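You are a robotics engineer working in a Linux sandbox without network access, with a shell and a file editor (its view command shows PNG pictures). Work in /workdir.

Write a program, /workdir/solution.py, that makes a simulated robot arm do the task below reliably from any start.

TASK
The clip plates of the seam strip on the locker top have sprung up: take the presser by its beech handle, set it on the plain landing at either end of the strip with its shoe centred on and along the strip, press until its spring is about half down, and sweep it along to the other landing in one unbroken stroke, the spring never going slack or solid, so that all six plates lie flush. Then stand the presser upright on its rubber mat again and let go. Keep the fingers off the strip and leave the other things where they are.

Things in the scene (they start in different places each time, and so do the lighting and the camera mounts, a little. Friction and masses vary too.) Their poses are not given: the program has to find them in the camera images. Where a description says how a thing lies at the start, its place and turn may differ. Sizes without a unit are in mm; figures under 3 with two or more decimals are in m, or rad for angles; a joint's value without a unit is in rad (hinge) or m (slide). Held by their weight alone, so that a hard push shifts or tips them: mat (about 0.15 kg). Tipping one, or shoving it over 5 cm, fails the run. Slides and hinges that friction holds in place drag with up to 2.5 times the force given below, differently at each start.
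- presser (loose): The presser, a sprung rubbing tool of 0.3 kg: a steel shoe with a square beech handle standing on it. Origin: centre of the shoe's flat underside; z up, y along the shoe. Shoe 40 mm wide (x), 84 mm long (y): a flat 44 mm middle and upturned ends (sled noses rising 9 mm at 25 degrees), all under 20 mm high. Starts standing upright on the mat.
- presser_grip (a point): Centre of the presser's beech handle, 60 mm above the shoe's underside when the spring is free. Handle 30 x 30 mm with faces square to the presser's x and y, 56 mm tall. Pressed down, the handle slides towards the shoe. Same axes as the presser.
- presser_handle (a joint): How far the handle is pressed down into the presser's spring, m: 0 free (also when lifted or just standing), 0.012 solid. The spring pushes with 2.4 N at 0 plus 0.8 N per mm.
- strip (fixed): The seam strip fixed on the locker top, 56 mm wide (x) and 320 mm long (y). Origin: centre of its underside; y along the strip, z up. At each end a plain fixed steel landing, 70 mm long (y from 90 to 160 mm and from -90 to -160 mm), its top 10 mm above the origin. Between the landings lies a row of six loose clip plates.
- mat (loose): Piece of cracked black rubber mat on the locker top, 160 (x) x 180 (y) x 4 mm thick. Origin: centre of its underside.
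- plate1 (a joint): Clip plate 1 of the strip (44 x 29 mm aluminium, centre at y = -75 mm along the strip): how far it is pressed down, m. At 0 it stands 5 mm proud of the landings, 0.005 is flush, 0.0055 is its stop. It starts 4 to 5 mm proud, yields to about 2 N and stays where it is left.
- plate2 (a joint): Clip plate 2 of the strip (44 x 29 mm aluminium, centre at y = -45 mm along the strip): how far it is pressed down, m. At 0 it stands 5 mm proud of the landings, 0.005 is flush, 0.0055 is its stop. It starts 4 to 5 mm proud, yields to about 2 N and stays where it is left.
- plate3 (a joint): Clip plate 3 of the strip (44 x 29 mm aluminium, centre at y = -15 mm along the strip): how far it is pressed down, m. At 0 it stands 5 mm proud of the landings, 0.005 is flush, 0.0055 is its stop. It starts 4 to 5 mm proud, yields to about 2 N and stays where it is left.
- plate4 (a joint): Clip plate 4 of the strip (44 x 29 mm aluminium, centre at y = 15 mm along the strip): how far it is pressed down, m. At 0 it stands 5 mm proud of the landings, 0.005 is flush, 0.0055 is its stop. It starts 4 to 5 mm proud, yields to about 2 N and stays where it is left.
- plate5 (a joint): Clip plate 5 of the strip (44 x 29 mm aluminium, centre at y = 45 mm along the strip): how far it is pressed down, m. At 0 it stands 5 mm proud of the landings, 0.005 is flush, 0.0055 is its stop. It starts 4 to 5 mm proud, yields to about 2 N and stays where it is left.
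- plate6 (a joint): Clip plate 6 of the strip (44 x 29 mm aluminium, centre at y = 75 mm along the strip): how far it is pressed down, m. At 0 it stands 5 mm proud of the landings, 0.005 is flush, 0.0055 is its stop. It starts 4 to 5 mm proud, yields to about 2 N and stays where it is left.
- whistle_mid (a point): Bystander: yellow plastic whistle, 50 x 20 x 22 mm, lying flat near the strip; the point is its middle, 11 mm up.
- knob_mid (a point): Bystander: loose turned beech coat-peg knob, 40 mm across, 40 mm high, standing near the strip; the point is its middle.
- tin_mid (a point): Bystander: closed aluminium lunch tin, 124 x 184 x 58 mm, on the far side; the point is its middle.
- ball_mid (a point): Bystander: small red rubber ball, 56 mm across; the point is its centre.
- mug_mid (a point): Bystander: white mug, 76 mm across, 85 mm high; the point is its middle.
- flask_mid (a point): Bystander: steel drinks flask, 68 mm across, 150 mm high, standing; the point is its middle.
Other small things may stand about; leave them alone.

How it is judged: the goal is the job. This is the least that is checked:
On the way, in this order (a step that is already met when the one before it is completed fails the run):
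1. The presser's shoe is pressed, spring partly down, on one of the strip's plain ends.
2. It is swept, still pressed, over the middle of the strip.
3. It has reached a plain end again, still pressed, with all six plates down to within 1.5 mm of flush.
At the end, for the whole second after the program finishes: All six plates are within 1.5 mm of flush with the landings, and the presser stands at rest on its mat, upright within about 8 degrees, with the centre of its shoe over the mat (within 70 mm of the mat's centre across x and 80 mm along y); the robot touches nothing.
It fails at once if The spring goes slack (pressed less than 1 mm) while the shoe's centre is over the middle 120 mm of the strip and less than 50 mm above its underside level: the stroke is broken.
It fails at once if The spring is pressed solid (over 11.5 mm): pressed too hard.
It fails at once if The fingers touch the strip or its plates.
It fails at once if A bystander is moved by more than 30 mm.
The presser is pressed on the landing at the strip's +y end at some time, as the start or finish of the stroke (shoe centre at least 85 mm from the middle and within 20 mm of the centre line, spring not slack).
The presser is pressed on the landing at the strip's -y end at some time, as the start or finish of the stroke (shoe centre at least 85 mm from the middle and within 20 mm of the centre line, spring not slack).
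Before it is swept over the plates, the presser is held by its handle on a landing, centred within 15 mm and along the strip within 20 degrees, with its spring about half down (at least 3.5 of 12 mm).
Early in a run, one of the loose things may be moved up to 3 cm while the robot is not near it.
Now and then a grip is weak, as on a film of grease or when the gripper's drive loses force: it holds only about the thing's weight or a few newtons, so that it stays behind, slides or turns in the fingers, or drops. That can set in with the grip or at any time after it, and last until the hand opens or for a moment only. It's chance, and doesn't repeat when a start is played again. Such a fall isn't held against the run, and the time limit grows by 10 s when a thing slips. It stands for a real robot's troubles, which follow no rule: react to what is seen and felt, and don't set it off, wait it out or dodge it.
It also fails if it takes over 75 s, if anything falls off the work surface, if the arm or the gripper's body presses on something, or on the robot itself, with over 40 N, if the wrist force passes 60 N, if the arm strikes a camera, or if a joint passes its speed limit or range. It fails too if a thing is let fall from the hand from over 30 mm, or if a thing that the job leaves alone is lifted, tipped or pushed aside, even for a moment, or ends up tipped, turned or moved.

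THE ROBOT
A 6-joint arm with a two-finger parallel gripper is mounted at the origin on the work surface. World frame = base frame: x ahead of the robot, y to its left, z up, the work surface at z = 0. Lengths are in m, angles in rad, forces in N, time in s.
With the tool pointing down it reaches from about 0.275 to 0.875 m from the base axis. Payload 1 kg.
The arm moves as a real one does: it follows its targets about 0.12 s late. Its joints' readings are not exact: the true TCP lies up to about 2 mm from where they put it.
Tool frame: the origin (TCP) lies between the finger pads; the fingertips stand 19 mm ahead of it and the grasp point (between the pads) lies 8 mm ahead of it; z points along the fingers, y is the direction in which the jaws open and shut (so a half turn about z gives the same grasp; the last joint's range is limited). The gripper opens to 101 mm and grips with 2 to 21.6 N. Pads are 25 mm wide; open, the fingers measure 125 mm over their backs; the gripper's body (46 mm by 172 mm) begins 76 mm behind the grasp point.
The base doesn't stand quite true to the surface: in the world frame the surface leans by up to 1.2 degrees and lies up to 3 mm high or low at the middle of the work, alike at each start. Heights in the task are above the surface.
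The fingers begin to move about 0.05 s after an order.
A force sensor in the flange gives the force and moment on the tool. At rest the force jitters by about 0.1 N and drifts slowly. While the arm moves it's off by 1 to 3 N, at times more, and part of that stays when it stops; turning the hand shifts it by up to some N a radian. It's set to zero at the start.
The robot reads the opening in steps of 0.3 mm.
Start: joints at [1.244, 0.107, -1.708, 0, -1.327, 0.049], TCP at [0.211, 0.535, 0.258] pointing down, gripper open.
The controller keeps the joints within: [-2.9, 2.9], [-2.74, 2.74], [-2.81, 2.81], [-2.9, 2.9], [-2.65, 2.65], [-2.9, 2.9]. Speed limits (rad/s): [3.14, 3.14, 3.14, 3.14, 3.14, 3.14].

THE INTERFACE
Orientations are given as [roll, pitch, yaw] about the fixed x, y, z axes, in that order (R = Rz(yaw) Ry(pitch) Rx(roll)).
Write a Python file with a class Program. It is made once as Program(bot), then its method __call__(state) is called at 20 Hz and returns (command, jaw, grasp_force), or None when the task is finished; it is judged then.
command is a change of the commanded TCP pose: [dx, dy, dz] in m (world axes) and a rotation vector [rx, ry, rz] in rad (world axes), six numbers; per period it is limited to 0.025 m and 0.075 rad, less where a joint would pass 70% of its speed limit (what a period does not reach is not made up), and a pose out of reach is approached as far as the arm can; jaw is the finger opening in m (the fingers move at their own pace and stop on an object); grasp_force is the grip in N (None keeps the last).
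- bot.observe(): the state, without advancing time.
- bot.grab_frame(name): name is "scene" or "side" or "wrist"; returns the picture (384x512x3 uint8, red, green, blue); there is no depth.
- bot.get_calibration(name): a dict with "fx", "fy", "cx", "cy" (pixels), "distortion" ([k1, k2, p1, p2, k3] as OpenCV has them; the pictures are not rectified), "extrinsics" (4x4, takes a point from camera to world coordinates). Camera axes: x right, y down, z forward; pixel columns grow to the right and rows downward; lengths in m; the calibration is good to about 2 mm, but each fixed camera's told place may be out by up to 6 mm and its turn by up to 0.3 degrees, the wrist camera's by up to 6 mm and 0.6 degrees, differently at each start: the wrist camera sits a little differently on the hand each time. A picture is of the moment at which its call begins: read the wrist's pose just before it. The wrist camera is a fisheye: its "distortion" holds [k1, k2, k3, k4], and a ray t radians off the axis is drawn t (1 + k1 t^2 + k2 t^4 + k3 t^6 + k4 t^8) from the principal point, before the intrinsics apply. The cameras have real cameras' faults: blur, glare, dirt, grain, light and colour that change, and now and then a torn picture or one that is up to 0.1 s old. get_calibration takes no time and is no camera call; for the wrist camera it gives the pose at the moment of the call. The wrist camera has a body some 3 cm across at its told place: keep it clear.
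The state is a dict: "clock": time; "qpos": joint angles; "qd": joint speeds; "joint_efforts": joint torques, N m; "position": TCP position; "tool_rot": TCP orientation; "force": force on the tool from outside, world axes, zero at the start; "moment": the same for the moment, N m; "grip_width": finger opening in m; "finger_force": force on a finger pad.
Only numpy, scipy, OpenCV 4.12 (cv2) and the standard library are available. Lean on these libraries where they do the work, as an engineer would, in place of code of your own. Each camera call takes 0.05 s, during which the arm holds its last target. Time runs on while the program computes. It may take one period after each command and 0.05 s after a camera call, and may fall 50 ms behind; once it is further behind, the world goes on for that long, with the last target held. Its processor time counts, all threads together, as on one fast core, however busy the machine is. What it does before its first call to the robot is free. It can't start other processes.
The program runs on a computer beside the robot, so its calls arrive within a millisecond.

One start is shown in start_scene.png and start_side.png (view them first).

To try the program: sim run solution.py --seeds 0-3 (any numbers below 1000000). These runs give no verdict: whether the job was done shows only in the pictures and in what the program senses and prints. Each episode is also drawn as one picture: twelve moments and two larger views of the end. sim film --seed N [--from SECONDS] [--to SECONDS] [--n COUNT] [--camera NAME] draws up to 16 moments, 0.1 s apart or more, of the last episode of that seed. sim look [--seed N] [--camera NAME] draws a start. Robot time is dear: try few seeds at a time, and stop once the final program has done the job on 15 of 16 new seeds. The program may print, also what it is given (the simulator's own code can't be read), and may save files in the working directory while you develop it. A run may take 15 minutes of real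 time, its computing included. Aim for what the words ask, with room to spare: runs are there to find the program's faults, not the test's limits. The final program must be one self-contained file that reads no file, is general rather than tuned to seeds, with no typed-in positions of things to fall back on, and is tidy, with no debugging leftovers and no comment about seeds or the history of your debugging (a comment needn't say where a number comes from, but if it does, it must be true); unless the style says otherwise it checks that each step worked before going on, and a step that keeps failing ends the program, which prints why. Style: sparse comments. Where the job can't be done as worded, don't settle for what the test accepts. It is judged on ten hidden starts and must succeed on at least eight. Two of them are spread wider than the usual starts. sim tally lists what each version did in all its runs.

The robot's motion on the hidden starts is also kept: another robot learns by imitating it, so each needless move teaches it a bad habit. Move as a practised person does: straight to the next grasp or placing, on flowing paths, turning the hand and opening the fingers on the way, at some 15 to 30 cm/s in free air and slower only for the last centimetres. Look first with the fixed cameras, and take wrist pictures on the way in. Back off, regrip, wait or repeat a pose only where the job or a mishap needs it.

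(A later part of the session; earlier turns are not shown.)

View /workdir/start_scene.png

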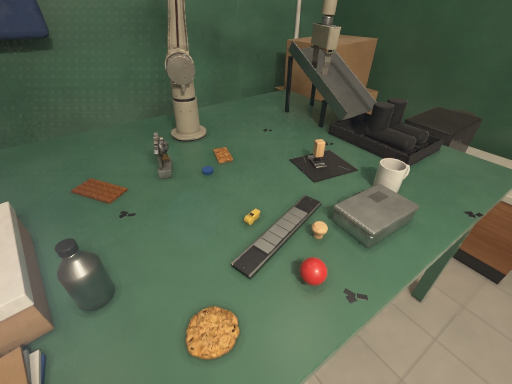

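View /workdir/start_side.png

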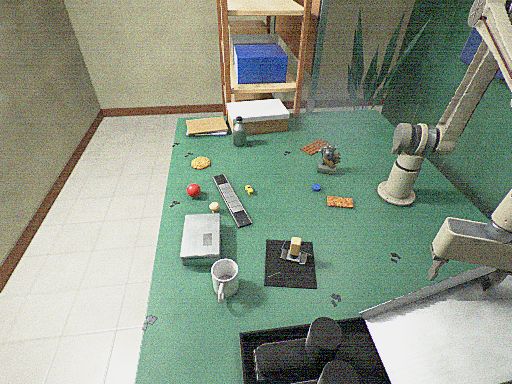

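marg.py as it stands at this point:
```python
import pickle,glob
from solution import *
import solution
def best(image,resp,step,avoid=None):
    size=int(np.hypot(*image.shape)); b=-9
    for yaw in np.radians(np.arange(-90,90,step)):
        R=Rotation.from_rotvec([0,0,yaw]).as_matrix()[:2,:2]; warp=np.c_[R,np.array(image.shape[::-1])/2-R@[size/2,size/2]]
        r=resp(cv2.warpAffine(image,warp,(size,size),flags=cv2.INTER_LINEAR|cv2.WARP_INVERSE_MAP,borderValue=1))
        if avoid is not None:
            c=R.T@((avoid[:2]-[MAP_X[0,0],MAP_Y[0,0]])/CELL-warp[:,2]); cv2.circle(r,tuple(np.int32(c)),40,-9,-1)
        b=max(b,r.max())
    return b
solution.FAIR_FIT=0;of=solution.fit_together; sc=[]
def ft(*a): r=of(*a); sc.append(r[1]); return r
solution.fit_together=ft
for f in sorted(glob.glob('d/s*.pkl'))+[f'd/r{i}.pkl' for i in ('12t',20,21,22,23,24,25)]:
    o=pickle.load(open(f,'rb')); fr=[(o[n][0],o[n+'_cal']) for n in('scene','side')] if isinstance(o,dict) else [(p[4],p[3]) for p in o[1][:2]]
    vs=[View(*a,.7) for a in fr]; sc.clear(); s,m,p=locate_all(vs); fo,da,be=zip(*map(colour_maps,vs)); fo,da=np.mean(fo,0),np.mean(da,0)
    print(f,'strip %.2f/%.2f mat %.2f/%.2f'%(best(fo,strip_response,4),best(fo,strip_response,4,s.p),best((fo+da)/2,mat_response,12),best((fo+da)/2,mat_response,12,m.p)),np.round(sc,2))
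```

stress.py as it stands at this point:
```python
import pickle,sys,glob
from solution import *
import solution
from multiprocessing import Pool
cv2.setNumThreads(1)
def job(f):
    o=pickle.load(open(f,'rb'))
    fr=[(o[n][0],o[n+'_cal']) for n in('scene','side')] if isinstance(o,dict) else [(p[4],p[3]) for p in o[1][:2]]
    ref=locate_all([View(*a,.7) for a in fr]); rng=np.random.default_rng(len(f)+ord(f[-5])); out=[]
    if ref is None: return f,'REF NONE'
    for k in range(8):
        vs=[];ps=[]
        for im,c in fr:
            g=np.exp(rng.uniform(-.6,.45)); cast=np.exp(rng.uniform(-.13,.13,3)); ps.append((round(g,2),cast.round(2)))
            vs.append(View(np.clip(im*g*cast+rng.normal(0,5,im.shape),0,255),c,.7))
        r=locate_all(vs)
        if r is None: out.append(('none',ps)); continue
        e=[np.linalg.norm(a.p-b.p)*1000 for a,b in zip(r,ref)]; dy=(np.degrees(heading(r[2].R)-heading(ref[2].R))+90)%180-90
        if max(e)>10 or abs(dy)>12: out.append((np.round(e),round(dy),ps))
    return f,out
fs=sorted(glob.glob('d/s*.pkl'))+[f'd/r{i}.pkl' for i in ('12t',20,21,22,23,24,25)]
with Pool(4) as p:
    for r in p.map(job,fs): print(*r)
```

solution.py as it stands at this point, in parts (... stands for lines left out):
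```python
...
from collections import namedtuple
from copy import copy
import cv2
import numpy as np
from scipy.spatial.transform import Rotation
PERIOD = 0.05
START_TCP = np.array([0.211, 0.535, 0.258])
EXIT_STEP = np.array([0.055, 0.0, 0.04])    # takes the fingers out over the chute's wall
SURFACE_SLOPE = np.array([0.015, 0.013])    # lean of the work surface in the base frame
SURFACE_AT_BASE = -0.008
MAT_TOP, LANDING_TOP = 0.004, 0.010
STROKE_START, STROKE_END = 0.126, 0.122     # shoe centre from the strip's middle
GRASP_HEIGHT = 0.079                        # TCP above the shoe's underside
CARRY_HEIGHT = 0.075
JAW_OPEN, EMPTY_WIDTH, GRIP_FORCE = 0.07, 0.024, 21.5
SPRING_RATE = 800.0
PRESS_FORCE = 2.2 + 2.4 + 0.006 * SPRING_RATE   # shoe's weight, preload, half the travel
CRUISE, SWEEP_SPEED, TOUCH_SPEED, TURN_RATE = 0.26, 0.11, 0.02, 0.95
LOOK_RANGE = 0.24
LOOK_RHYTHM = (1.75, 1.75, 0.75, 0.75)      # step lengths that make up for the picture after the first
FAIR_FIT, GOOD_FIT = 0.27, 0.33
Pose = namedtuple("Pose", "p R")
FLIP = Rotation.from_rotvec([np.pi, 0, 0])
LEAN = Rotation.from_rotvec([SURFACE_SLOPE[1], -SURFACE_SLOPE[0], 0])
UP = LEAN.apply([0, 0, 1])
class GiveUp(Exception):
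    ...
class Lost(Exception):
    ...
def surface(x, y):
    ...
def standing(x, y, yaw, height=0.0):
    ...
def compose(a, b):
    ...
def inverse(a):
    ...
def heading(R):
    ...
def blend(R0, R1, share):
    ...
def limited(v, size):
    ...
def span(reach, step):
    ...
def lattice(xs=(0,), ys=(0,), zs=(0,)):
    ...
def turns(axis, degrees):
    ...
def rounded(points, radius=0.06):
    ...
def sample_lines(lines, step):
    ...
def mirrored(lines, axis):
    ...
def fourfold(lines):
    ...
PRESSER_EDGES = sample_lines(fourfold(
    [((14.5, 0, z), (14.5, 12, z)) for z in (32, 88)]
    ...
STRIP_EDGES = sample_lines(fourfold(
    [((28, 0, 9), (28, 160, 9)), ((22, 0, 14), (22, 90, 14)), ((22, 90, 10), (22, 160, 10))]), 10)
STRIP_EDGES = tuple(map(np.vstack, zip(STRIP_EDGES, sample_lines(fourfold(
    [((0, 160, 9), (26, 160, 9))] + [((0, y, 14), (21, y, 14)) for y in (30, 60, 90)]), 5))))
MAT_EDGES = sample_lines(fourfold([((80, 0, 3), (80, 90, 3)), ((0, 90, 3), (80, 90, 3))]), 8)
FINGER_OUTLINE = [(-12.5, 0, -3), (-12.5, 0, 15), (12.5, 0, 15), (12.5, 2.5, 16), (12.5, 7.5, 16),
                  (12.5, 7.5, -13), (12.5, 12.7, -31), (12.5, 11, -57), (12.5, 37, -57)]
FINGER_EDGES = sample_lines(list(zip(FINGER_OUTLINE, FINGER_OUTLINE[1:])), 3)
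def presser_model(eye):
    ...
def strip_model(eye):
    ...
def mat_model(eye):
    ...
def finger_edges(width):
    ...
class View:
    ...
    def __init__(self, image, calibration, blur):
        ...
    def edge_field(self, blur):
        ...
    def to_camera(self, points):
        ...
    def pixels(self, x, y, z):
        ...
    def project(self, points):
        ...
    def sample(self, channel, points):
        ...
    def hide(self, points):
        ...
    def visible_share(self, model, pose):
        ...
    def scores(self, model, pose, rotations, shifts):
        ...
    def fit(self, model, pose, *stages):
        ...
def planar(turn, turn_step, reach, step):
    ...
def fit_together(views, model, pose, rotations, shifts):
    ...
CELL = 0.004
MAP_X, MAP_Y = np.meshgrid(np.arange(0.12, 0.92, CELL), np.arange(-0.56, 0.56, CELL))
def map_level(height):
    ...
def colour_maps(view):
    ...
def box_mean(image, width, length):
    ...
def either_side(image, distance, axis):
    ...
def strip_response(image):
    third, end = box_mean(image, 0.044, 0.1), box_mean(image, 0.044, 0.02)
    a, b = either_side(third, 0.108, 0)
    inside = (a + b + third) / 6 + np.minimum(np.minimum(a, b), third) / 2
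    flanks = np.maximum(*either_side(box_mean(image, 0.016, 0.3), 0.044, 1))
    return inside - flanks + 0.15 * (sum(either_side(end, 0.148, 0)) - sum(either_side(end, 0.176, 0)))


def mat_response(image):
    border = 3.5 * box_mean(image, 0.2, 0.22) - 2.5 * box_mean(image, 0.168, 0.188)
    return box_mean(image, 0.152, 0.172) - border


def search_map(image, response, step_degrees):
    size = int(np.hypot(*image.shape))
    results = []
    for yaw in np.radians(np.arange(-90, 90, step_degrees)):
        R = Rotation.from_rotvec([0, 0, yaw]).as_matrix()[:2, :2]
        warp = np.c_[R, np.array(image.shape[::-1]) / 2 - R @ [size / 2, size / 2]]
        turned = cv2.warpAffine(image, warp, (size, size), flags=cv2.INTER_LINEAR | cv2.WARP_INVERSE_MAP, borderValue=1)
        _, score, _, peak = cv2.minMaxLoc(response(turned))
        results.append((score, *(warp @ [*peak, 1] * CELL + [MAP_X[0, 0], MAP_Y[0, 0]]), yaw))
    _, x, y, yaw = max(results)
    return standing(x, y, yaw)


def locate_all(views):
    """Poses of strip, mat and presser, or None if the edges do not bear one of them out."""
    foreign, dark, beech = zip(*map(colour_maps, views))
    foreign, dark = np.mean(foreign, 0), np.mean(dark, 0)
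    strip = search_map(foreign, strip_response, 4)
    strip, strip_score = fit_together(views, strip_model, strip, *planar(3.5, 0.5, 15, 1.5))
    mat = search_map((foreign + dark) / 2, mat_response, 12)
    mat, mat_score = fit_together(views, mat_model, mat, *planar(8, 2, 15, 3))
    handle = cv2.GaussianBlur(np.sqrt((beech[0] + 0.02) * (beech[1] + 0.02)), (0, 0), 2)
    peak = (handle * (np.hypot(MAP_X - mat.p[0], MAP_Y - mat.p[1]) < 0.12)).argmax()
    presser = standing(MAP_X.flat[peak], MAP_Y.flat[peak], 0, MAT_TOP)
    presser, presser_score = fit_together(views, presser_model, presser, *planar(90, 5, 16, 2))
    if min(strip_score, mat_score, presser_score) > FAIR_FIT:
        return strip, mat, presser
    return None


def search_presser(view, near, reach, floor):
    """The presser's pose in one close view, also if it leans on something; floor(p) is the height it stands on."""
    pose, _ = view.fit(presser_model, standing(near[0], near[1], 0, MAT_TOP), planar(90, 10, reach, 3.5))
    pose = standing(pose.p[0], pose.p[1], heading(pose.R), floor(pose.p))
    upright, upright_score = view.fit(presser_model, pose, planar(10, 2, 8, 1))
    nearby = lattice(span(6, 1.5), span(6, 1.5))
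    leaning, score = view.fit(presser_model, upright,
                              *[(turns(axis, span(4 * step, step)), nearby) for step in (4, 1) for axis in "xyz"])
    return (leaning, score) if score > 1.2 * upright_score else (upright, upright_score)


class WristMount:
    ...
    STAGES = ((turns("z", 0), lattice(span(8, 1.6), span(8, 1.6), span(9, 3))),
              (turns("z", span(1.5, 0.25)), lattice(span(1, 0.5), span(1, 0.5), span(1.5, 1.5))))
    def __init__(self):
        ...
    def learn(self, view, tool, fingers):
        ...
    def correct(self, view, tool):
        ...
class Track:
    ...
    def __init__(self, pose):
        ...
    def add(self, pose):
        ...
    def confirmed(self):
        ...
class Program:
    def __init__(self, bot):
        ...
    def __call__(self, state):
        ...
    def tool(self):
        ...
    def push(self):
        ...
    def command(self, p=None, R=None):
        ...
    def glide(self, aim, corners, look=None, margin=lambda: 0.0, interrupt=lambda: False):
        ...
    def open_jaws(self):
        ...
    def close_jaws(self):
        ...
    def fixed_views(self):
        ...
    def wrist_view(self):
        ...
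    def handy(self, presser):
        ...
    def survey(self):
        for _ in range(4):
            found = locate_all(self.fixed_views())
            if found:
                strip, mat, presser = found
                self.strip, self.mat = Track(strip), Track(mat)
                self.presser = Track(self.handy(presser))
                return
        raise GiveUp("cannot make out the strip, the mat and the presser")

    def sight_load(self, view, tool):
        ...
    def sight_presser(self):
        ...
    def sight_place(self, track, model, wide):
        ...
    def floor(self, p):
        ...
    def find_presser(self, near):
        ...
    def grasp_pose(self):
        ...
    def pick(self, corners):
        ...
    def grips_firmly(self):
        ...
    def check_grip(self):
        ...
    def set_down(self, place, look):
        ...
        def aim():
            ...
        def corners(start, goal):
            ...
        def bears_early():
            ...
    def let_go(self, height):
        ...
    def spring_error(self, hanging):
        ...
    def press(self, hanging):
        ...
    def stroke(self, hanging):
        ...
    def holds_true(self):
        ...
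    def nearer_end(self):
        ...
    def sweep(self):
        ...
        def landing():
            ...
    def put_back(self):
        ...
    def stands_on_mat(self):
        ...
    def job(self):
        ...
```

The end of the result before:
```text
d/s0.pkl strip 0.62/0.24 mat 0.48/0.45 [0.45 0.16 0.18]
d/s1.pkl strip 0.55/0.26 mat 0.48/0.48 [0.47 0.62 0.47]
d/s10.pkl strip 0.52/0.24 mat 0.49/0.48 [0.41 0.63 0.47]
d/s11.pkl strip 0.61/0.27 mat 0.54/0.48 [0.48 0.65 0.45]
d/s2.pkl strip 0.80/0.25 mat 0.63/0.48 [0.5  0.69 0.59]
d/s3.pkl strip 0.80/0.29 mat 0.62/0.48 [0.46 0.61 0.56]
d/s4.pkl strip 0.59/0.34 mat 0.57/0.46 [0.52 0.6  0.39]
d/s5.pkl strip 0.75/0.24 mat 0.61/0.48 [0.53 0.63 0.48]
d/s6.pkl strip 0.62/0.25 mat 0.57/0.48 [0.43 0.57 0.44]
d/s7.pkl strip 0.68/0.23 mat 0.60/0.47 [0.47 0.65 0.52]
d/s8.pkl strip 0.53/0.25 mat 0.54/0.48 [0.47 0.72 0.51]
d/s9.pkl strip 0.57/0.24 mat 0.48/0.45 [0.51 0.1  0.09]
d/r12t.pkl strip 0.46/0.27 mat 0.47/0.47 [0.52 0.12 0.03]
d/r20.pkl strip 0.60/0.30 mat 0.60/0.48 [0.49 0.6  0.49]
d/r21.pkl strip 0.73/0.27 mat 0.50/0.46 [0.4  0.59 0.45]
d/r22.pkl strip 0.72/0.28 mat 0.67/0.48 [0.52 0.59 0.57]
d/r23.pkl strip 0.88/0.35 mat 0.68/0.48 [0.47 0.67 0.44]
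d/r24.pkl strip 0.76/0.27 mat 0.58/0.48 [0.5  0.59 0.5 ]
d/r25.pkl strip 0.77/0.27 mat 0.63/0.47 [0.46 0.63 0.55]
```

```bash
cd /workdir; python3 - <<'E'
s=open('solution.py').read()
a=s.index("def mat_response"); b=s.index("def search_map")
s=s[:a]+'''def mat_response(image):
    """Inside against the second fullest of the four borders, as one side may adjoin something else."""
    a, b = either_side(box_mean(image, 0.016, 0.16), 0.096, 1)
    c, d = either_side(box_mean(image, 0.14, 0.016), 0.106, 0)
    second = np.maximum(np.minimum(np.maximum(a, b), np.maximum(c, d)), np.maximum(np.minimum(a, b), np.minimum(c, d)))
    return box_mean(image, 0.152, 0.172) - second


'''+s[b:]
open('solution.py','w').write(s)
E
python3 marg.py; python3 stress.py | grep -v '\[\]$'
```

```text
d/s0.pkl strip 0.62/0.24 mat 0.61/0.56 [0.45 0.05 0.18]
d/s1.pkl strip 0.55/0.26 mat 0.61/0.60 [0.47 0.03 0.16]
d/s10.pkl strip 0.52/0.24 mat 0.61/0.61 [0.41 0.02 0.14]
d/s11.pkl strip 0.61/0.27 mat 0.59/0.58 [0.48 0.11 0.2 ]
d/s2.pkl strip 0.80/0.25 mat 0.64/0.61 [0.5  0.68 0.59]
d/s3.pkl strip 0.80/0.29 mat 0.64/0.61 [0.46 0.36 0.56]
d/s4.pkl strip 0.59/0.34 mat 0.60/0.58 [0.52 0.05 0.21]
d/s5.pkl strip 0.75/0.24 mat 0.62/0.61 [0.53 0.63 0.48]
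d/s6.pkl strip 0.62/0.25 mat 0.61/0.60 [0.43 0.03 0.14]
d/s7.pkl strip 0.68/0.23 mat 0.62/0.60 [0.47 0.66 0.52]
d/s8.pkl strip 0.53/0.25 mat 0.59/0.58 [0.47 0.14 0.18]
d/s9.pkl strip 0.57/0.24 mat 0.61/0.57 [0.51 0.02 0.07]
d/r12t.pkl strip 0.46/0.27 mat 0.61/0.60 [0.52 0.03 0.04]
d/r20.pkl strip 0.60/0.30 mat 0.60/0.58 [0.49 0.6  0.49]
d/r21.pkl strip 0.73/0.27 mat 0.57/0.57 [0.4  0.14 0.24]
d/r22.pkl strip 0.72/0.28 mat 0.70/0.61 [0.52 0.6  0.57]
d/r23.pkl strip 0.88/0.35 mat 0.69/0.60 [0.47 0.67 0.44]
d/r24.pkl strip 0.76/0.27 mat 0.61/0.59 [0.5  0.   0.17]
d/r25.pkl strip 0.77/0.27 mat 0.68/0.61 [0.46 0.63 0.55]
d/s0.pkl REF NONE
d/s1.pkl REF NONE
d/s10.pkl REF NONE
d/s11.pkl REF NONE
d/s2.pkl [(array([ 0., 12.,  0.]), 0, [(np.float64(0.76), array([1.1 , 0.94, 0.93])), (np.float64(1.03), array([0.92, 1.05, 1.07]))]), (array([ 0., 15.,  0.]), 0, [(np.float64(0.55), array([1.11, 1.07, 1.  ])), (np.float64(0.77), array([0.94, 1.13, 1.01]))]), (array([ 0., 12.,  1.]), 0, [(np.float64(1.41), array([1.12, 0.88, 1.01])), (np.float64(1.46), array([1.12, 0.9 , 1.05]))]), (array([ 0., 12.,  0.]), 0, [(np.float64(0.86), array([0.89, 0.99, 1.03])), (np.float64(1.05), array([1.  , 0.89, 0.92]))]), (array([ 0., 13.,  0.]), 0, [(np.float64(1.51), array([0.98, 0.94, 1.03])), (np.float64(0.84), array([1.08, 1.08, 1.03]))]), (array([ 0., 12.,  0.]), 0, [(np.float64(0.57), array([1.03, 1.03, 0.93])), (np.float64(0.8), array([1.07, 1.  , 0.93]))]), (array([ 0., 12.,  0.]), 0, [(np.float64(1.06), array([1.02, 1.06, 1.12])), (np.float64(0.56), array([0.91, 0.95, 1.06]))])]
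d/s3.pkl [(array([ 2., 15.,  0.]), 0, [(np.float64(1.02), array([1.09, 0.91, 0.97])), (np.float64(1.34), array([1.11, 1.05, 0.97]))]), (array([ 0., 16.,  0.]), 0, [(np.float64(1.05), array([1.08, 0.88, 1.04])), (np.float64(1.02), array([1.08, 1.05, 1.02]))]), (array([ 0., 15.,  0.]), 0, [(np.float64(1.13), array([0.95, 0.94, 0.97])), (np.float64(1.25), array([1.1 , 1.07, 0.92]))])]
d/s4.pkl REF NONE
d/s5.pkl [('none', [(np.float64(0.81), array([1.07, 1.05, 1.06])), (np.float64(1.12), array([1.11, 1.11, 0.96]))]), ('none', [(np.float64(0.77), array([1.1 , 1.12, 0.97])), (np.float64(1.2), array([1.08, 0.88, 0.89]))]), ('none', [(np.float64(1.42), array([0.9 , 0.9 , 1.01])), (np.float64(1.19), array([1.  , 1.09, 0.88]))]), ('none', [(np.float64(0.62), array([0.98, 1.04, 0.94])), (np.float64(1.2), array([0.91, 0.88, 0.94]))]), ('none', [(np.float64(0.96), array([1.08, 1.08, 1.  ])), (np.float64(1.29), array([1.07, 1.01, 1.06]))])]
d/s6.pkl REF NONE
d/s7.pkl [('none', [(np.float64(1.02), array([1.06, 0.89, 0.98])), (np.float64(0.77), array([0.97, 0.96, 1.12]))])]
d/s8.pkl REF NONE
d/s9.pkl REF NONE
d/r12t.pkl REF NONE
d/r20.pkl [('none', [(np.float64(1.13), array([0.99, 1.09, 0.96])), (np.float64(0.64), array([0.98, 0.92, 0.95]))]), ('none', [(np.float64(0.82), array([0.94, 1.1 , 0.94])), (np.float64(0.73), array([0.94, 1.03, 0.94]))]), ('none', [(np.float64(0.97), array([0.94, 0.95, 1.07])), (np.float64(0.82), array([0.94, 1.02, 0.99]))]), ('none', [(np.float64(0.73), array([1.11, 1.03, 0.9 ])), (np.float64(0.9), array([1.08, 1.07, 0.94]))]), ('none', [(np.float64(1.25), array([1.1 , 0.97, 1.11])), (np.float64(0.7), array([1.05, 1.07, 0.89]))])]
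d/r21.pkl REF NONE
d/r24.pkl REF NONE
```

```bash
cd /workdir; python3 - <<'E'
s=open('solution.py').read()
a=s.index("def mat_response"); b=s.index("def locate_all")
s=s[:a]+'''def mat_response(image):
    border = 3.5 * box_mean(image, 0.2, 0.22) - 2.5 * box_mean(image, 0.168, 0.188)
    return box_mean(image, 0.152, 0.172) - border


def search_map(image, response, step_degrees):
    size = int(np.hypot(*image.shape))
    rim = round(0.09 / CELL)
    inland = np.zeros(image.shape, np.uint8)
    inland[rim:-rim, rim:-rim] = 1
    results = []
    for yaw in np.radians(np.arange(-90, 90, step_degrees)):
        R = Rotation.from_rotvec([0, 0, yaw]).as_matrix()[:2, :2]
        warp = np.c_[R, np.array(image.shape[::-1]) / 2 - R @ [size / 2, size / 2]]
        turned, mask = (cv2.warpAffine(a, warp, (size, size), flags=cv2.INTER_LINEAR | cv2.WARP_INVERSE_MAP)
                        for a in (image, inland))
        _, score, _, peak = cv2.minMaxLoc(response(turned), mask)
        results.append((score, *(warp @ [*peak, 1] * CELL + [MAP_X[0, 0], MAP_Y[0, 0]]), yaw))
    _, x, y, yaw = max(results)
    return standing(x, y, yaw)


'''+s[b:]
open('solution.py','w').write(s)
m=open('marg.py').read().replace(",borderValue=1))","))\n        k=np.zeros(image.shape,np.uint8); k[22:-22,22:-22]=1; r[cv2.warpAffine(k,warp,(size,size),flags=cv2.WARP_INVERSE_MAP)==0]=-9")
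open('marg.py','w').write(m)
E
python3 marg.py; python3 stress.py | grep -v '\[\]$'
```

```text
d/s0.pkl strip 0.62/0.23 mat 0.42/0.29 [0.45 0.64 0.55]
d/s1.pkl strip 0.55/0.35 mat 0.48/0.33 [0.47 0.62 0.47]
d/s10.pkl strip 0.52/0.22 mat 0.49/0.32 [0.41 0.63 0.47]
d/s11.pkl strip 0.61/0.27 mat 0.54/0.23 [0.48 0.65 0.45]
d/s2.pkl strip 0.80/0.32 mat 0.63/0.27 [0.5  0.69 0.59]
d/s3.pkl strip 0.80/0.29 mat 0.62/0.33 [0.46 0.61 0.56]
d/s4.pkl strip 0.59/0.34 mat 0.57/0.21 [0.52 0.6  0.39]
d/s5.pkl strip 0.75/0.24 mat 0.61/0.31 [0.53 0.63 0.48]
d/s6.pkl strip 0.62/0.23 mat 0.57/0.23 [0.43 0.57 0.44]
d/s7.pkl strip 0.68/0.23 mat 0.60/0.27 [0.47 0.65 0.52]
d/s8.pkl strip 0.53/0.31 mat 0.54/0.19 [0.47 0.72 0.51]
d/s9.pkl strip 0.57/0.25 mat 0.43/0.27 [0.51 0.68 0.53]
d/r12t.pkl strip 0.46/0.37 mat 0.40/0.30 [0.52 0.7  0.57]
d/r20.pkl strip 0.60/0.31 mat 0.60/0.21 [0.49 0.6  0.49]
d/r21.pkl strip 0.73/0.28 mat 0.50/0.28 [0.4  0.59 0.45]
d/r22.pkl strip 0.72/0.28 mat 0.67/0.31 [0.52 0.59 0.57]
d/r23.pkl strip 0.88/0.35 mat 0.68/0.32 [0.47 0.67 0.44]
d/r24.pkl strip 0.76/0.27 mat 0.58/0.31 [0.5  0.59 0.5 ]
d/r25.pkl strip 0.77/0.39 mat 0.63/0.29 [0.46 0.63 0.55]
d/r12t.pkl [('none', [(np.float64(1.57), array([1.07, 0.94, 1.  ])), (np.float64(1.23), array([0.88, 0.88, 1.07]))])]
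```

```bash
cd /workdir; python3 - <<'E'
s=open('solution.py').read()
a=s.index("def search_map"); b=s.index("def search_presser")
s=s[:a]+'''def map_candidates(image, response, step_degrees):
    """Poses at the response's best few peaks, away from the map's rim."""
    size = int(np.hypot(*image.shape))
    rim = round(0.09 / CELL)
    allowed = np.zeros(image.shape, np.uint8)
    allowed[rim:-rim, rim:-rim] = 1
    for _ in range(4):
        peaks = []
        for yaw in np.radians(np.arange(-90, 90, step_degrees)):
            R = Rotation.from_rotvec([0, 0, yaw]).as_matrix()[:2, :2]
            warp = np.c_[R, np.array(image.shape[::-1]) / 2 - R @ [size / 2, size / 2]]
            turned, mask = (cv2.warpAffine(a, warp, (size, size), flags=cv2.INTER_LINEAR | cv2.WARP_INVERSE_MAP)
                            for a in (image, allowed))
            _, score, _, peak = cv2.minMaxLoc(response(turned), mask)
            peaks.append((score, *(warp @ [*peak, 1] * CELL + [MAP_X[0, 0], MAP_Y[0, 0]]), yaw))
        _, x, y, yaw = max(peaks)
        yield standing(x, y, yaw)
        allowed[np.hypot(MAP_X - x, MAP_Y - y) < 0.08] = 0


def handle_candidates(beech, mat):
    both = cv2.GaussianBlur(np.sqrt((beech[0] + 0.02) * (beech[1] + 0.02)), (0, 0), 2)
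    both *= np.hypot(MAP_X - mat.p[0], MAP_Y - mat.p[1]) < 0.12
    for _ in range(4):
        x, y = MAP_X.flat[both.argmax()], MAP_Y.flat[both.argmax()]
        yield standing(x, y, 0, MAT_TOP)
        both *= np.hypot(MAP_X - x, MAP_Y - y) > 0.02


def first_borne_out(views, model, candidates, stage):
    for candidate in candidates:
        pose, score = fit_together(views, model, candidate, *stage)
        if score > FAIR_FIT:
            return pose
    return None


def locate_all(views):
    """Poses of strip, mat and presser, each None if it is not made out."""
    foreign, dark, beech = zip(*map(colour_maps, views))
    foreign, dark = np.mean(foreign, 0), np.mean(dark, 0)
    strip = first_borne_out(views, strip_model, map_candidates(foreign, strip_response, 4), planar(3.5, 0.5, 15, 1.5))
    mat = first_borne_out(views, mat_model, map_candidates((foreign + dark) / 2, mat_response, 12), planar(8, 2, 15, 3))
    presser = mat and first_borne_out(views, presser_model, handle_candidates(beech, mat), planar(90, 5, 16, 2))
    return strip, mat, presser


'''+s[b:]
s=s.replace('''            found = locate_all(self.fixed_views())
            if found:
                strip, mat, presser = found
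''','''            strip, mat, presser = locate_all(self.fixed_views())
            if strip and mat and presser:
''')
open('solution.py','w').write(s)
t=open('stress.py').read().replace("if r is None:","if not all(r):").replace("if ref is None","if not all(ref)").replace("range(8)","range(16)").replace("len(f)+ord(f[-5])","sum(map(ord,f))")
open('stress.py','w').write(t)
E
python3 stress.py | grep -v '\[\]$'; cat solution.py; awk 'length>120' solution.py
```

```text
"""Take the sprung presser, sweep it along the seam strip and stand it back on its mat."""
from collections import namedtuple
from copy import copy

import cv2
import numpy as np
from scipy.spatial.transform import Rotation

PERIOD = 0.05
START_TCP = np.array([0.211, 0.535, 0.258])
EXIT_STEP = np.array([0.055, 0.0, 0.04])    # takes the fingers out over the chute's wall
SURFACE_SLOPE = np.array([0.015, 0.013])    # lean of the work surface in the base frame
SURFACE_AT_BASE = -0.008

MAT_TOP, LANDING_TOP = 0.004, 0.010
STROKE_START, STROKE_END = 0.126, 0.122     # shoe centre from the strip's middle
GRASP_HEIGHT = 0.079                        # TCP above the shoe's underside
CARRY_HEIGHT = 0.075
JAW_OPEN, EMPTY_WIDTH, GRIP_FORCE = 0.07, 0.024, 21.5
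SPRING_RATE = 800.0
PRESS_FORCE = 2.2 + 2.4 + 0.006 * SPRING_RATE   # shoe's weight, preload, half the travel
CRUISE, SWEEP_SPEED, TOUCH_SPEED, TURN_RATE = 0.26, 0.11, 0.02, 0.95
LOOK_RANGE = 0.24
LOOK_RHYTHM = (1.75, 1.75, 0.75, 0.75)      # step lengths that make up for the picture after the first
FAIR_FIT, GOOD_FIT = 0.27, 0.33

Pose = namedtuple("Pose", "p R")
FLIP = Rotation.from_rotvec([np.pi, 0, 0])
LEAN = Rotation.from_rotvec([SURFACE_SLOPE[1], -SURFACE_SLOPE[0], 0])
UP = LEAN.apply([0, 0, 1])


class GiveUp(Exception):
    pass


class Lost(Exception):
    """Raised with the reason and the place at which the presser got away."""


def surface(x, y):
    return SURFACE_AT_BASE + SURFACE_SLOPE[0] * x + SURFACE_SLOPE[1] * y


def standing(x, y, yaw, height=0.0):
    return Pose(np.array([x, y, surface(x, y) + height]), LEAN * Rotation.from_rotvec([0, 0, yaw]))


def compose(a, b):
    return Pose(a.p + a.R.apply(b.p), a.R * b.R)


def inverse(a):
    return Pose(-a.R.inv().apply(a.p), a.R.inv())


def heading(R):
    x, y, _ = R.apply([1, 0, 0])
    return np.arctan2(y, x)


def blend(R0, R1, share):
    return R0 * Rotation.from_rotvec((R0.inv() * R1).as_rotvec() * share)


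def limited(v, size):
    return v * min(1.0, size / (np.linalg.norm(v) + 1e-12))


def span(reach, step):
    n = round(reach / step)
    return np.arange(-n, n + 1) * step


def lattice(xs=(0,), ys=(0,), zs=(0,)):
    """All combinations of the given mm values, in m."""
    return np.stack(np.meshgrid(xs, ys, zs), -1).reshape(-1, 3) / 1000.0


def turns(axis, degrees):
    return Rotation.from_euler(axis, np.reshape(degrees, (-1, 1)), degrees=True)


def rounded(points, radius=0.06):
    """A polyline with its corners rounded off, and the length along it."""
    t = np.linspace(0, 1, 16)[:, None]
    path = [points[0]]
    for i in range(1, len(points) - 1):
        before, corner, after = points[i - 1:i + 2]
        a = corner + limited((before - corner) * (0.8 if i == 1 else 0.5), radius)
        b = corner + limited((after - corner) * (0.8 if i == len(points) - 2 else 0.5), radius)
        path.extend((1 - t) ** 2 * a + 2 * t * (1 - t) * corner + t ** 2 * b)
    path = np.array(path + [points[-1]])
    return path, np.r_[0, np.cumsum(np.linalg.norm(np.diff(path, axis=0), axis=1) + 1e-9)]


# Edge models: lines in mm, sampled into points (m) and their directions.

def sample_lines(lines, step):
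    points, directions = [], []
    for a, b in np.array(lines, float):
        length = np.linalg.norm(b - a)
        n = max(1, round(length / step))
        points.append(a + np.outer((np.arange(n) + 0.5) / n, b - a))
        directions.append(np.tile((b - a) / length, (n, 1)))
    return np.vstack(points) / 1000, np.vstack(directions)


def mirrored(lines, axis):
    return list(lines) + list(np.array(lines, float) * (1 - 2 * np.eye(3)[axis]))


def fourfold(lines):
    return mirrored(mirrored(lines, 0), 1)


PRESSER_EDGES = sample_lines(fourfold(
    [((14.5, 0, z), (14.5, 12, z)) for z in (32, 88)]
    + [((0, 14.5, z), (12, 14.5, z)) for z in (32, 88)]
    + [((14, 14, 34), (14, 14, 86)), ((20, 0, 8), (20, 22, 8)), ((20, 22, 4), (20, 42, 11)),
       ((0, 22, 8), (19, 22, 8)), ((0, 42, 11), (19, 42, 11))]), 4)
STRIP_EDGES = sample_lines(fourfold(
    [((28, 0, 9), (28, 160, 9)), ((22, 0, 14), (22, 90, 14)), ((22, 90, 10), (22, 160, 10))]), 10)
STRIP_EDGES = tuple(map(np.vstack, zip(STRIP_EDGES, sample_lines(fourfold(
    [((0, 160, 9), (26, 160, 9))] + [((0, y, 14), (21, y, 14)) for y in (30, 60, 90)]), 5))))
MAT_EDGES = sample_lines(fourfold([((80, 0, 3), (80, 90, 3)), ((0, 90, 3), (80, 90, 3))]), 8)
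FINGER_OUTLINE = [(-12.5, 0, -3), (-12.5, 0, 15), (12.5, 0, 15), (12.5, 2.5, 16), (12.5, 7.5, 16),
                  (12.5, 7.5, -13), (12.5, 12.7, -31), (12.5, 11, -57), (12.5, 37, -57)]
FINGER_EDGES = sample_lines(list(zip(FINGER_OUTLINE, FINGER_OUTLINE[1:])), 3)


def presser_model(eye):
    """The presser's edges that its handle does not hide from an eye in its own frame."""
    points, directions = PRESSER_EDGES
    corners = np.array([[-0.0135, -0.0135, 0.033], [0.0135, 0.0135, 0.087]])
    reach = (corners[:, None] - points) / (eye - points + 1e-9)
    hidden = np.maximum(reach.min(0).max(1), 0) < reach.max(0).min(1)
    return points[~hidden], directions[~hidden]


def strip_model(eye):
    return STRIP_EDGES


def mat_model(eye):
    return MAT_EDGES


def finger_edges(width):
    points, directions = FINGER_EDGES
    points = points + [0, width / 2, 0]
    return np.r_[points, points * [1, -1, 1]], np.r_[directions, directions * [1, -1, 1]]


class View:
    """A picture with its camera model."""

    def __init__(self, image, calibration, blur):
        self.image = image.astype(np.float32)
        self.calibration = calibration
        extrinsics = np.array(calibration["extrinsics"])
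        self.axes, self.eye = extrinsics[:3, :3], extrinsics[:3, 3]
        self.edges = self.edge_field(blur)
        self.clear = np.ones(image.shape[:2], np.uint8)

    def edge_field(self, blur):
        """Colour edges as double-angle vectors whose length saturates at 1."""
        smooth = np.sqrt(cv2.GaussianBlur(self.image, (0, 0), blur) + 10)
        gx, gy = (cv2.Sobel(smooth, -1, *order, scale=1 / 8) for order in ((1, 0), (0, 1)))
        xx, yy, xy = (cv2.transform(a, np.ones((1, 3))) for a in (gx * gx, gy * gy, gx * gy))
        size = np.sqrt(xx + yy) + 1e-6
        weight = 1 / (size * (size + 0.6 / blur))
        return cv2.merge([(yy - xx) * weight, -2 * xy * weight])

    def to_camera(self, points):
        return ((points - self.eye) @ self.axes).T.astype(np.float32)

    def pixels(self, x, y, z):
        """Radial camera model, written out because cv2.projectPoints is too slow for the searches."""
        c = self.calibration
        k = [float(v) for v in c["distortion"]]
        z = np.maximum(z, 1e-3)
        r = np.sqrt(x * x + y * y) + 1e-9
        if len(k) == 4:
            t = np.arctan(r / z)
            s = t * t
            gain = t / r * (1 + s * (k[0] + s * (k[1] + s * (k[2] + s * k[3]))))
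        else:
            s = np.minimum(r / z, 1.3) ** 2
            gain = (1 + s * (k[0] + s * (k[1] + s * k[4]))) / z
        return float(c["fx"]) * gain * x + float(c["cx"]), float(c["fy"]) * gain * y + float(c["cy"])

    def project(self, points):
        return np.stack(self.pixels(*self.to_camera(points)), -1)

    def sample(self, channel, points):
        pixels = self.project(points.reshape(-1, 3)).reshape(*points.shape[:-1], 2)
        return cv2.remap(channel, pixels, None, cv2.INTER_LINEAR)

    def hide(self, points):
        outline = cv2.convexHull(np.int32(self.project(points)))
        cv2.fillConvexPoly(self.clear, outline, 0)
        cv2.polylines(self.clear, [outline], True, 0, 12)
        self.edges *= self.clear[..., None]

    def visible_share(self, model, pose):
        points = pose.R.apply(model(pose.R.inv().apply(self.eye - pose.p))[0]) + pose.p
        return self.sample(self.clear, points[None]).mean()

    def scores(self, model, pose, rotations, shifts):
        """Edge agreement of a model for each rotation and shift in its own frame."""
        moves = (pose.R.apply(shifts) @ self.axes).T.astype(np.float32)
        table = []
        for R in (pose.R * rotations).as_matrix():
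            points, directions = model((self.eye - pose.p) @ R)
            points = points @ R.T + pose.p
            du, dv = (self.project(points + 0.002 * directions @ R.T) - self.project(points)).T
            angle = 2 * np.arctan2(dv, du)
            u, v = self.pixels(*(self.to_camera(points)[:, None] + moves[:, :, None]))
            found = cv2.remap(self.edges, u, v, cv2.INTER_LINEAR).reshape(len(shifts), -1)
            table.append(np.einsum("kn,n->k", found, np.c_[np.cos(angle), np.sin(angle)].ravel()) / len(angle))
        return np.array(table)

    def fit(self, model, pose, *stages):
        """Grid search through the (rotations, shifts) stages; returns the pose and its score."""
        for rotations, shifts in stages:
            table = self.scores(model, pose, rotations, shifts)
            i, j = np.unravel_index(table.argmax(), table.shape)
            pose = compose(pose, Pose(shifts[j], rotations[i]))
        return pose, table[i, j]


def planar(turn, turn_step, reach, step):
    return turns("z", span(turn, turn_step)), lattice(span(reach, step), span(reach, step))


def fit_together(views, model, pose, rotations, shifts):
    """One rotation for all views, but a shift for each, as their mounts err."""
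    tables = np.array([view.scores(model, pose, rotations, shifts) for view in views])
    i = tables.max(2).sum(0).argmax()
    shift = shifts[tables[:, i].argmax(1)].mean(0)
    return compose(pose, Pose(shift, rotations[i])), tables[:, i].max()


# Coarse search on a map of the surface, from the fixed cameras.

CELL = 0.004
MAP_X, MAP_Y = np.meshgrid(np.arange(0.12, 0.92, CELL), np.arange(-0.56, 0.56, CELL))


def map_level(height):
    return np.dstack([MAP_X, MAP_Y, surface(MAP_X, MAP_Y) + height])


def colour_maps(view):
    """Maps of what is not green surface, what is dark, and what stands up in beech colour."""
    image = cv2.GaussianBlur(view.image, (0, 0), 0.7) + 4
    seen = view.sample(image, map_level(0)[::3, ::3]).reshape(-1, 3)
    greenness = seen[:, 1] / (seen[:, 0] + seen[:, 2] + 1)
    relative = image / np.median(seen[greenness > np.median(greenness)], 0)
    r, g, b = cv2.split(np.log(relative * np.float32([0.6, 1, 0.75])))
    foreign = np.clip(1 - (g - (r + b) / 2) / 0.4, 0, 1)
    dark = np.clip((0.85 - relative[..., 1]) / 0.3, 0, 1) * np.clip(1.5 * foreign, 0, 1)
    r, g, b = cv2.split(np.log(image))
    beech = (np.clip((r - g + 0.05) / 0.1, 0, 1) * np.clip((0.7 - r + g) / 0.2, 0, 1)
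             * np.clip((r - b - 0.1) / 0.25, 0, 1) * np.clip((relative[..., 0] - 0.75) / 0.5, 0, 1))
    return (view.sample(foreign, map_level(0.008)), view.sample(dark, map_level(MAT_TOP)),
            np.mean([view.sample(beech, map_level(h)) for h in (0.042, 0.056, 0.07, 0.084)], 0))


def box_mean(image, width, length):
    return cv2.blur(image, (round(width / CELL) | 1, round(length / CELL) | 1))


def either_side(image, distance, axis):
    return [np.roll(image, sign * round(distance / CELL), axis) for sign in (1, -1)]


def strip_response(image):
    third, end = box_mean(image, 0.044, 0.1), box_mean(image, 0.044, 0.02)
    a, b = either_side(third, 0.108, 0)
    inside = (a + b + third) / 6 + np.minimum(np.minimum(a, b), third) / 2
    flanks = np.maximum(*either_side(box_mean(image, 0.016, 0.3), 0.044, 1))
    return inside - flanks + 0.15 * (sum(either_side(end, 0.148, 0)) - sum(either_side(end, 0.176, 0)))


def mat_response(image):
    border = 3.5 * box_mean(image, 0.2, 0.22) - 2.5 * box_mean(image, 0.168, 0.188)
    return box_mean(image, 0.152, 0.172) - border


def map_candidates(image, response, step_degrees):
    """Poses at the response's best few peaks, away from the map's rim."""
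    size = int(np.hypot(*image.shape))
    rim = round(0.09 / CELL)
    allowed = np.zeros(image.shape, np.uint8)
    allowed[rim:-rim, rim:-rim] = 1
    for _ in range(4):
        peaks = []
        for yaw in np.radians(np.arange(-90, 90, step_degrees)):
            R = Rotation.from_rotvec([0, 0, yaw]).as_matrix()[:2, :2]
            warp = np.c_[R, np.array(image.shape[::-1]) / 2 - R @ [size / 2, size / 2]]
            turned, mask = (cv2.warpAffine(a, warp, (size, size), flags=cv2.INTER_LINEAR | cv2.WARP_INVERSE_MAP)
                            for a in (image, allowed))
            _, score, _, peak = cv2.minMaxLoc(response(turned), mask)
            peaks.append((score, *(warp @ [*peak, 1] * CELL + [MAP_X[0, 0], MAP_Y[0, 0]]), yaw))
        _, x, y, yaw = max(peaks)
        yield standing(x, y, yaw)
        allowed[np.hypot(MAP_X - x, MAP_Y - y) < 0.08] = 0


def handle_candidates(beech, mat):
    both = cv2.GaussianBlur(np.sqrt((beech[0] + 0.02) * (beech[1] + 0.02)), (0, 0), 2)
    both *= np.hypot(MAP_X - mat.p[0], MAP_Y - mat.p[1]) < 0.12
    for _ in range(4):
        x, y = MAP_X.flat[both.argmax()], MAP_Y.flat[both.argmax()]
        yield standing(x, y, 0, MAT_TOP)
        both *= np.hypot(MAP_X - x, MAP_Y - y) > 0.02


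def first_borne_out(views, model, candidates, stage):
    for candidate in candidates:
        pose, score = fit_together(views, model, candidate, *stage)
        if score > FAIR_FIT:
            return pose
    return None


def locate_all(views):
    """Poses of strip, mat and presser, each None if it is not made out."""
    foreign, dark, beech = zip(*map(colour_maps, views))
    foreign, dark = np.mean(foreign, 0), np.mean(dark, 0)
    strip = first_borne_out(views, strip_model, map_candidates(foreign, strip_response, 4), planar(3.5, 0.5, 15, 1.5))
    mat = first_borne_out(views, mat_model, map_candidates((foreign + dark) / 2, mat_response, 12), planar(8, 2, 15, 3))
    presser = mat and first_borne_out(views, presser_model, handle_candidates(beech, mat), planar(90, 5, 16, 2))
    return strip, mat, presser


def search_presser(view, near, reach, floor):
    """The presser's pose in one close view, also if it leans on something; floor(p) is the height it stands on."""
    pose, _ = view.fit(presser_model, standing(near[0], near[1], 0, MAT_TOP), planar(90, 10, reach, 3.5))
    pose = standing(pose.p[0], pose.p[1], heading(pose.R), floor(pose.p))
    upright, upright_score = view.fit(presser_model, pose, planar(10, 2, 8, 1))
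    nearby = lattice(span(6, 1.5), span(6, 1.5))
    leaning, score = view.fit(presser_model, upright,
                              *[(turns(axis, span(4 * step, step)), nearby) for step in (4, 1) for axis in "xyz"])
    return (leaning, score) if score > 1.2 * upright_score else (upright, upright_score)


class WristMount:
    """How the wrist camera really sits, told by where the open fingers appear in its pictures."""
    STAGES = ((turns("z", 0), lattice(span(8, 1.6), span(8, 1.6), span(9, 3))),
              (turns("z", span(1.5, 0.25)), lattice(span(1, 0.5), span(1, 0.5), span(1.5, 1.5))))

    def __init__(self):
        self.edge_sum = 0
        self.error = Pose(np.zeros(3), Rotation.identity())
< truncated lines 358-412 >
    def push(self):
        return float(np.dot(self.state["force"], UP))

    def command(self, p=None, R=None):
        step = np.zeros(3) if p is None else limited(p - self.target.p, 0.0245)
        turn = np.zeros(3) if R is None else limited((R * self.target.R.inv()).as_rotvec(), 0.074)
        self.target = Pose(self.target.p + step, Rotation.from_rotvec(turn) * self.target.R)
        return np.r_[step, turn], self.jaw, GRIP_FORCE

    def glide(self, aim, corners, look=None, margin=lambda: 0.0, interrupt=lambda: False):
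        """Flow along a rounded path to aim(), which each look() on the last stretch may shift.

        The hand keeps margin() short of the goal. Returns False if interrupted or kept waiting.
        """
        start, goal = self.target, aim()
        share, speed, waited, beats = 0.0, 0.0, 0.0, 0
        while share < 1 - 1e-6:
            if beats % len(LOOK_RHYTHM) == 1:
                look()
            if interrupt() or waited > 2.5:
                return False
            wanted = aim()
            goal = Pose(goal.p + limited(0.35 * (wanted.p - goal.p), 0.005), blend(goal.R, wanted.R, 0.3))
            path, along = rounded([start.p, *corners(start.p, goal.p), goal.p])
            length = along[-1]
            dt = PERIOD
            if look and (beats or (1 - share) * length < LOOK_RANGE):
                dt *= LOOK_RHYTHM[beats % len(LOOK_RHYTHM)]
                beats += 1

            settled = (np.linalg.norm(wanted.p - goal.p) < 0.006
                       and (wanted.R.inv() * goal.R).magnitude() < 0.1)
            left = max((1 - share) * length - max(margin(), 0 if settled else 0.035), 0)
            speed = min(speed + 0.6 * dt, CRUISE, TOUCH_SPEED + 3.5 * left)
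            turning = max(length - 0.05, length / 2)
            if share * length < turning:
                speed = min(speed, TURN_RATE * turning / ((start.R.inv() * goal.R).magnitude() + 1e-6))
            share += min(speed * dt, left) / length
            waited += dt * (left < 1e-4)

            turned = min(share * length / turning, 1)
            turned -= 0.3 * np.sin(2 * np.pi * turned) / (2 * np.pi)
            place = np.array([np.interp(share * length, along, c) for c in path.T])
            yield self.command(place, blend(start.R, goal.R, turned))
        return True

    def open_jaws(self):
        self.jaw, self.hold = JAW_OPEN, None
        for _ in range(20):
            if self.state["grip_width"] > 0.048:
                return
            yield self.command()
        raise GiveUp("the fingers do not open")

    def close_jaws(self):
        self.jaw = 0.0
        steady = 0
        for _ in range(24):
            width = self.state["grip_width"]
            yield self.command()
            steady = steady + 1 if width < 0.05 and abs(self.state["grip_width"] - width) < 0.0005 else 0
            if steady >= 2:
                break
        if not 0.027 < self.state["grip_width"] < 0.034:
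            raise Lost("the fingers did not close squarely on the handle", self.presser.pose.p)
        tool = self.tool()
        self.hold = Pose(tool.R.inv().apply(self.presser.pose.p - tool.p) * [1, 0, 1], FLIP)

    # Looking

    def fixed_views(self):
        return [View(self.bot.grab_frame(name), self.bot.get_calibration(name), 0.7) for name in ("scene", "side")]

    def wrist_view(self):
        """A wrist picture with the fingers and their load blanked out."""
        self.state = self.bot.observe()
        tool, width = self.tool(), self.state["grip_width"]
        calibration = self.bot.get_calibration("wrist")
        view = View(self.bot.grab_frame("wrist"), calibration, 1.6)
        fingers = finger_edges(width)
        if abs(width - JAW_OPEN) < 0.001:
            self.mount.learn(view, tool, fingers)
        self.mount.correct(view, tool)
        if self.hold:
            self.sight_load(view, tool)
        for finger in np.split(fingers[0], 2):
            view.hide(tool.R.apply(finger) + tool.p)
        self.state = self.bot.observe()
        return view

    def handy(self, presser):
        """Of the presser's two like poses, the one that needs less turning between the start and the strip."""
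        middle = (self.start_yaw + heading(self.strip.pose.R)) / 2
        if np.cos(heading(presser.R) - middle) >= 0:
            return presser
        return Pose(presser.p, presser.R * Rotation.from_rotvec([0, 0, np.pi]))

    def survey(self):
        for _ in range(4):
            strip, mat, presser = locate_all(self.fixed_views())
            if strip and mat and presser:
                self.strip, self.mat = Track(strip), Track(mat)
                self.presser = Track(self.handy(presser))
                return
        raise GiveUp("cannot make out the strip, the mat and the presser")

    def sight_load(self, view, tool):
        """Follow a clear slide or turn of the presser in the fingers, then blank it out of the view."""
        held = compose(tool, self.hold)
        _, best = view.fit(presser_model, held, (turns("z", 0), lattice([0], span(2, 1), span(3, 1))))
        best = max(1.3 * best, GOOD_FIT)
        for swing in turns("y", span(12, 6)):
            swung = compose(tool, compose(Pose(np.zeros(3), swing), self.hold))
            pose, score = view.fit(presser_model, swung, (turns("z", 0), lattice([0], span(1, 1), span(24, 1.5))))
            if score > best:
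                best, held = score, pose
        hold = compose(inverse(tool), held)
        self.hold = Pose(hold.p * [1, 0, 1], hold.R)
        view.hide(held.R.apply(PRESSER_EDGES[0]) + held.p)

    def sight_presser(self):
        view, pose = self.wrist_view(), self.presser.pose
        if view.visible_share(presser_model, pose) < 0.75:
            return
        pose, score = view.fit(presser_model, pose, planar(15, 7.5, 42, 3),
                               (turns("z", [0, 90]), lattice()), planar(4, 1, 2.25, 0.75))
        if score > FAIR_FIT:
            crosswise = (self.presser.pose.R.inv() * pose.R).magnitude() > 1
            self.presser.add(self.handy(pose) if crosswise else pose)

    def sight_place(self, track, model, wide):
        view = self.wrist_view()
        share = view.visible_share(model, track.pose)
        if share > 0.45:
            pose, score = view.fit(model, track.pose, wide, planar(1, 0.25, 2.25, 0.75))
            if score > FAIR_FIT * share:
                track.add(pose)

    def floor(self, p):
        for track, half_size, height in ((self.strip, (0.04, 0.17), LANDING_TOP), (self.mat, (0.09, 0.1), MAT_TOP)):
            if np.all(np.abs(track.pose.R.inv().apply(p - track.pose.p)[:2]) < half_size):
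                return height
        return 0.0

    def find_presser(self, near):
        """Look down on where the presser was lost and fit its whole pose anew."""
        if self.state["grip_width"] > EMPTY_WIDTH:
            yield from self.open_jaws()
        self.jaw, self.hold = JAW_OPEN, None
        p, R = standing(near[0], near[1], heading(self.target.R), 0.19)
        yield from self.glide(lambda: Pose(p, R * FLIP), lambda start, goal: [np.r_[start[:2], goal[2]]])
        for reach in (90, 160, 160):
            for _ in range(3):
                yield self.command()
            pose, score = search_presser(self.wrist_view(), near, reach, self.floor)
            if score > GOOD_FIT:
                self.presser = Track(self.handy(pose))
                return
        raise GiveUp("cannot find the presser standing anywhere near")

    # The job

    def grasp_pose(self):
        return compose(self.presser.pose, Pose([0, 0, GRASP_HEIGHT], FLIP))

    def pick(self, corners):
        arrived = yield from self.glide(self.grasp_pose, corners, self.sight_presser,
                                        margin=lambda: 0.0 if self.presser.confirmed() else 0.05)
        if not arrived:
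            raise Lost("the presser is not where it was seen", self.presser.pose.p)
        yield from self.close_jaws()
        if not self.grips_firmly():
            print("The grip is weak: taking hold again.")
            yield from self.open_jaws()
            yield from self.close_jaws()

    def grips_firmly(self):
        return self.state["finger_force"] > GRIP_FORCE / 2

    def check_grip(self):
        if self.state["grip_width"] < EMPTY_WIDTH:
            raise Lost("the presser slid out of the fingers", self.tool().p)

    def set_down(self, place, look):
        """Carry the presser to place() until its shoe bears; returns the force reading with it hanging free."""
        readings = []

        def aim():
            p, R = place()
            return Pose(p + 0.008 * UP - (R * FLIP).apply(self.hold.p), R * FLIP)

        def corners(start, goal):
            return [np.r_[p[:2], surface(*p[:2]) + CARRY_HEIGHT + GRASP_HEIGHT] for p in (start, goal)]

        def bears_early():
            self.check_grip()
            readings.append(self.push())
            close = np.linalg.norm(aim().p - self.tool().p) < 0.03
            return close and len(readings) > 15 and readings[-1] > np.median(readings) + 4

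        if not (yield from self.glide(aim, corners, look, interrupt=bears_early)):
            yield self.command(self.tool().p)
        carried = np.median(readings)
        for _ in range(40):
            hanging = min(np.median(readings[-8:-2]), carried + 1.5)
            if readings[-1] > hanging + 2.4:
                return hanging
            yield self.command(self.target.p - TOUCH_SPEED * PERIOD * UP)
            self.check_grip()
            readings.append(self.push())
        raise GiveUp("felt nothing under the shoe")

    def let_go(self, height):
        p, R = compose(self.tool(), self.hold)
        self.presser = Track(standing(p[0], p[1], heading(R), height))
        yield from self.open_jaws()

    def spring_error(self, hanging):
        """How much further the handle has to go down for the spring to be half down."""
        self.check_grip()
        return (hanging + PRESS_FORCE - self.push()) / SPRING_RATE

    def press(self, hanging):
        """Press the spring half down; False if the handle slides in the fingers instead."""
        touched, settled = self.tool().p, 0
        for _ in range(40):
            error = self.spring_error(hanging)
            settled = settled + 1 if abs(error) < 0.0009 else 0
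            if settled >= 3:
                return True
            if (touched - self.tool().p) @ UP > 0.0095:
                break
            yield self.command(self.target.p - np.clip(0.18 * error, -0.001, 0.001) * UP)
        return False

    def stroke(self, hanging):
        """Sweep to the other landing at a steady force; True if the shoe stayed down all the way."""
        start, length = self.target.p, STROKE_START + STROKE_END
        across, direction = self.strip.pose.R.apply([[1, 0, 0], [0, -self.nearer_end(), 0]])
        gone, stop, speed, sunk, aside = 0.0, length, 0.0, 0.0, 0.0
        errors, sound = [], True
        while abs(stop - gone) > 1e-6:
            errors.append(self.spring_error(hanging))
            if abs(np.mean(errors[-3:])) > 0.003 or not -0.0028 < sunk < 0.0045:
                # A failing grip before the middle of the strip is best mended on the first landing.
                if sound and gone < 0.055:
                    stop, speed = 0.0, 0.0
                sound = False
            if np.linalg.norm(self.state["force"][:2]) > 25:
                raise GiveUp("the shoe is caught on the strip")
            speed = min(speed + 0.3 * PERIOD, SWEEP_SPEED, 0.015 + np.sqrt(0.4 * abs(stop - gone)))
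            gone += np.clip(stop - gone, -speed * PERIOD, speed * PERIOD)
            sunk = np.clip(sunk + np.clip(0.12 * errors[-1], -0.001, 0.0006), -0.003, 0.02)
            off_line = (compose(self.tool(), self.hold).p - self.strip.pose.p) @ across
            aside = np.clip(aside - 0.06 * off_line, -0.01, 0.01)
            yield self.command(start + gone * direction + aside * across - sunk * UP)
        for _ in range(3):
            yield self.command()
        return sound

    def holds_true(self):
        """With the shoe on a landing: does the handle still sit in the fingers as it was taken?"""
        x, y, z = self.tool().p
        slide = z - surface(x, y) - LANDING_TOP - GRASP_HEIGHT
        return self.grips_firmly() and abs(slide) < 0.005 and (self.hold.R * FLIP).magnitude() < 0.05

    def nearer_end(self):
        p, R = self.strip.pose
        return np.sign(R.apply([0, 1, 0]) @ (self.target.p - p))

    def sweep(self):
        end = self.nearer_end()

        def landing():
            p, R = self.strip.pose
            return Pose(p + R.apply([0, end * STROKE_START, LANDING_TOP]), R)

        hanging = yield from self.set_down(landing, lambda: self.sight_place(self.strip, strip_model, planar(2, 1, 14, 2)))
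        for _ in range(4):
            if self.holds_true() and (yield from self.press(hanging)) and (yield from self.stroke(hanging)):
                return
            print("The handle slipped in the fingers: taking a new grip on the landing.")
            yield from self.let_go(LANDING_TOP)
            yield from self.pick(lambda start, goal: [])
        raise GiveUp("cannot keep the spring half down through a stroke")

    def put_back(self):
        R = standing(0, 0, heading(self.target.R)).R
        yield from self.set_down(lambda: Pose(self.mat.pose.p + MAT_TOP * UP, R),
                                 lambda: self.sight_place(self.mat, mat_model, planar(9, 3, 42, 3)))
        yield from self.let_go(MAT_TOP)
        clear = Pose(self.target.p + 0.07 * UP, self.target.R)
        yield from self.glide(lambda: clear, lambda start, goal: [], self.sight_presser)
        if not (self.presser.sightings and self.stands_on_mat()):
            raise Lost("the presser is not seen standing on the mat", self.presser.pose.p)

    def stands_on_mat(self):
        (p, R), mat = self.presser.pose, self.mat.pose
        return np.linalg.norm((p - mat.p)[:2]) < 0.045 and R.apply([0, 0, 1]) @ UP > np.cos(0.1)

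    def job(self):
        self.survey()
        way_out, swept = [START_TCP + EXIT_STEP], False
        for _ in range(5):
            try:
                yield from self.pick(lambda start, goal: [*way_out, goal + self.presser.pose.R.apply([0, 0, 0.11])])
                if not swept:
                    yield from self.sweep()
                    swept = True
                yield from self.put_back()
                return
            except Lost as lost:
                reason, near = lost.args
                print(f"Looking again: {reason}.")
                way_out = []
                yield from self.find_presser(near)
                if swept and self.stands_on_mat():
                    return
        raise GiveUp("the presser keeps getting away")
        hanging = yield from self.set_down(landing, lambda: self.sight_place(self.strip, strip_model, planar(2, 1, 14, 2)))
```

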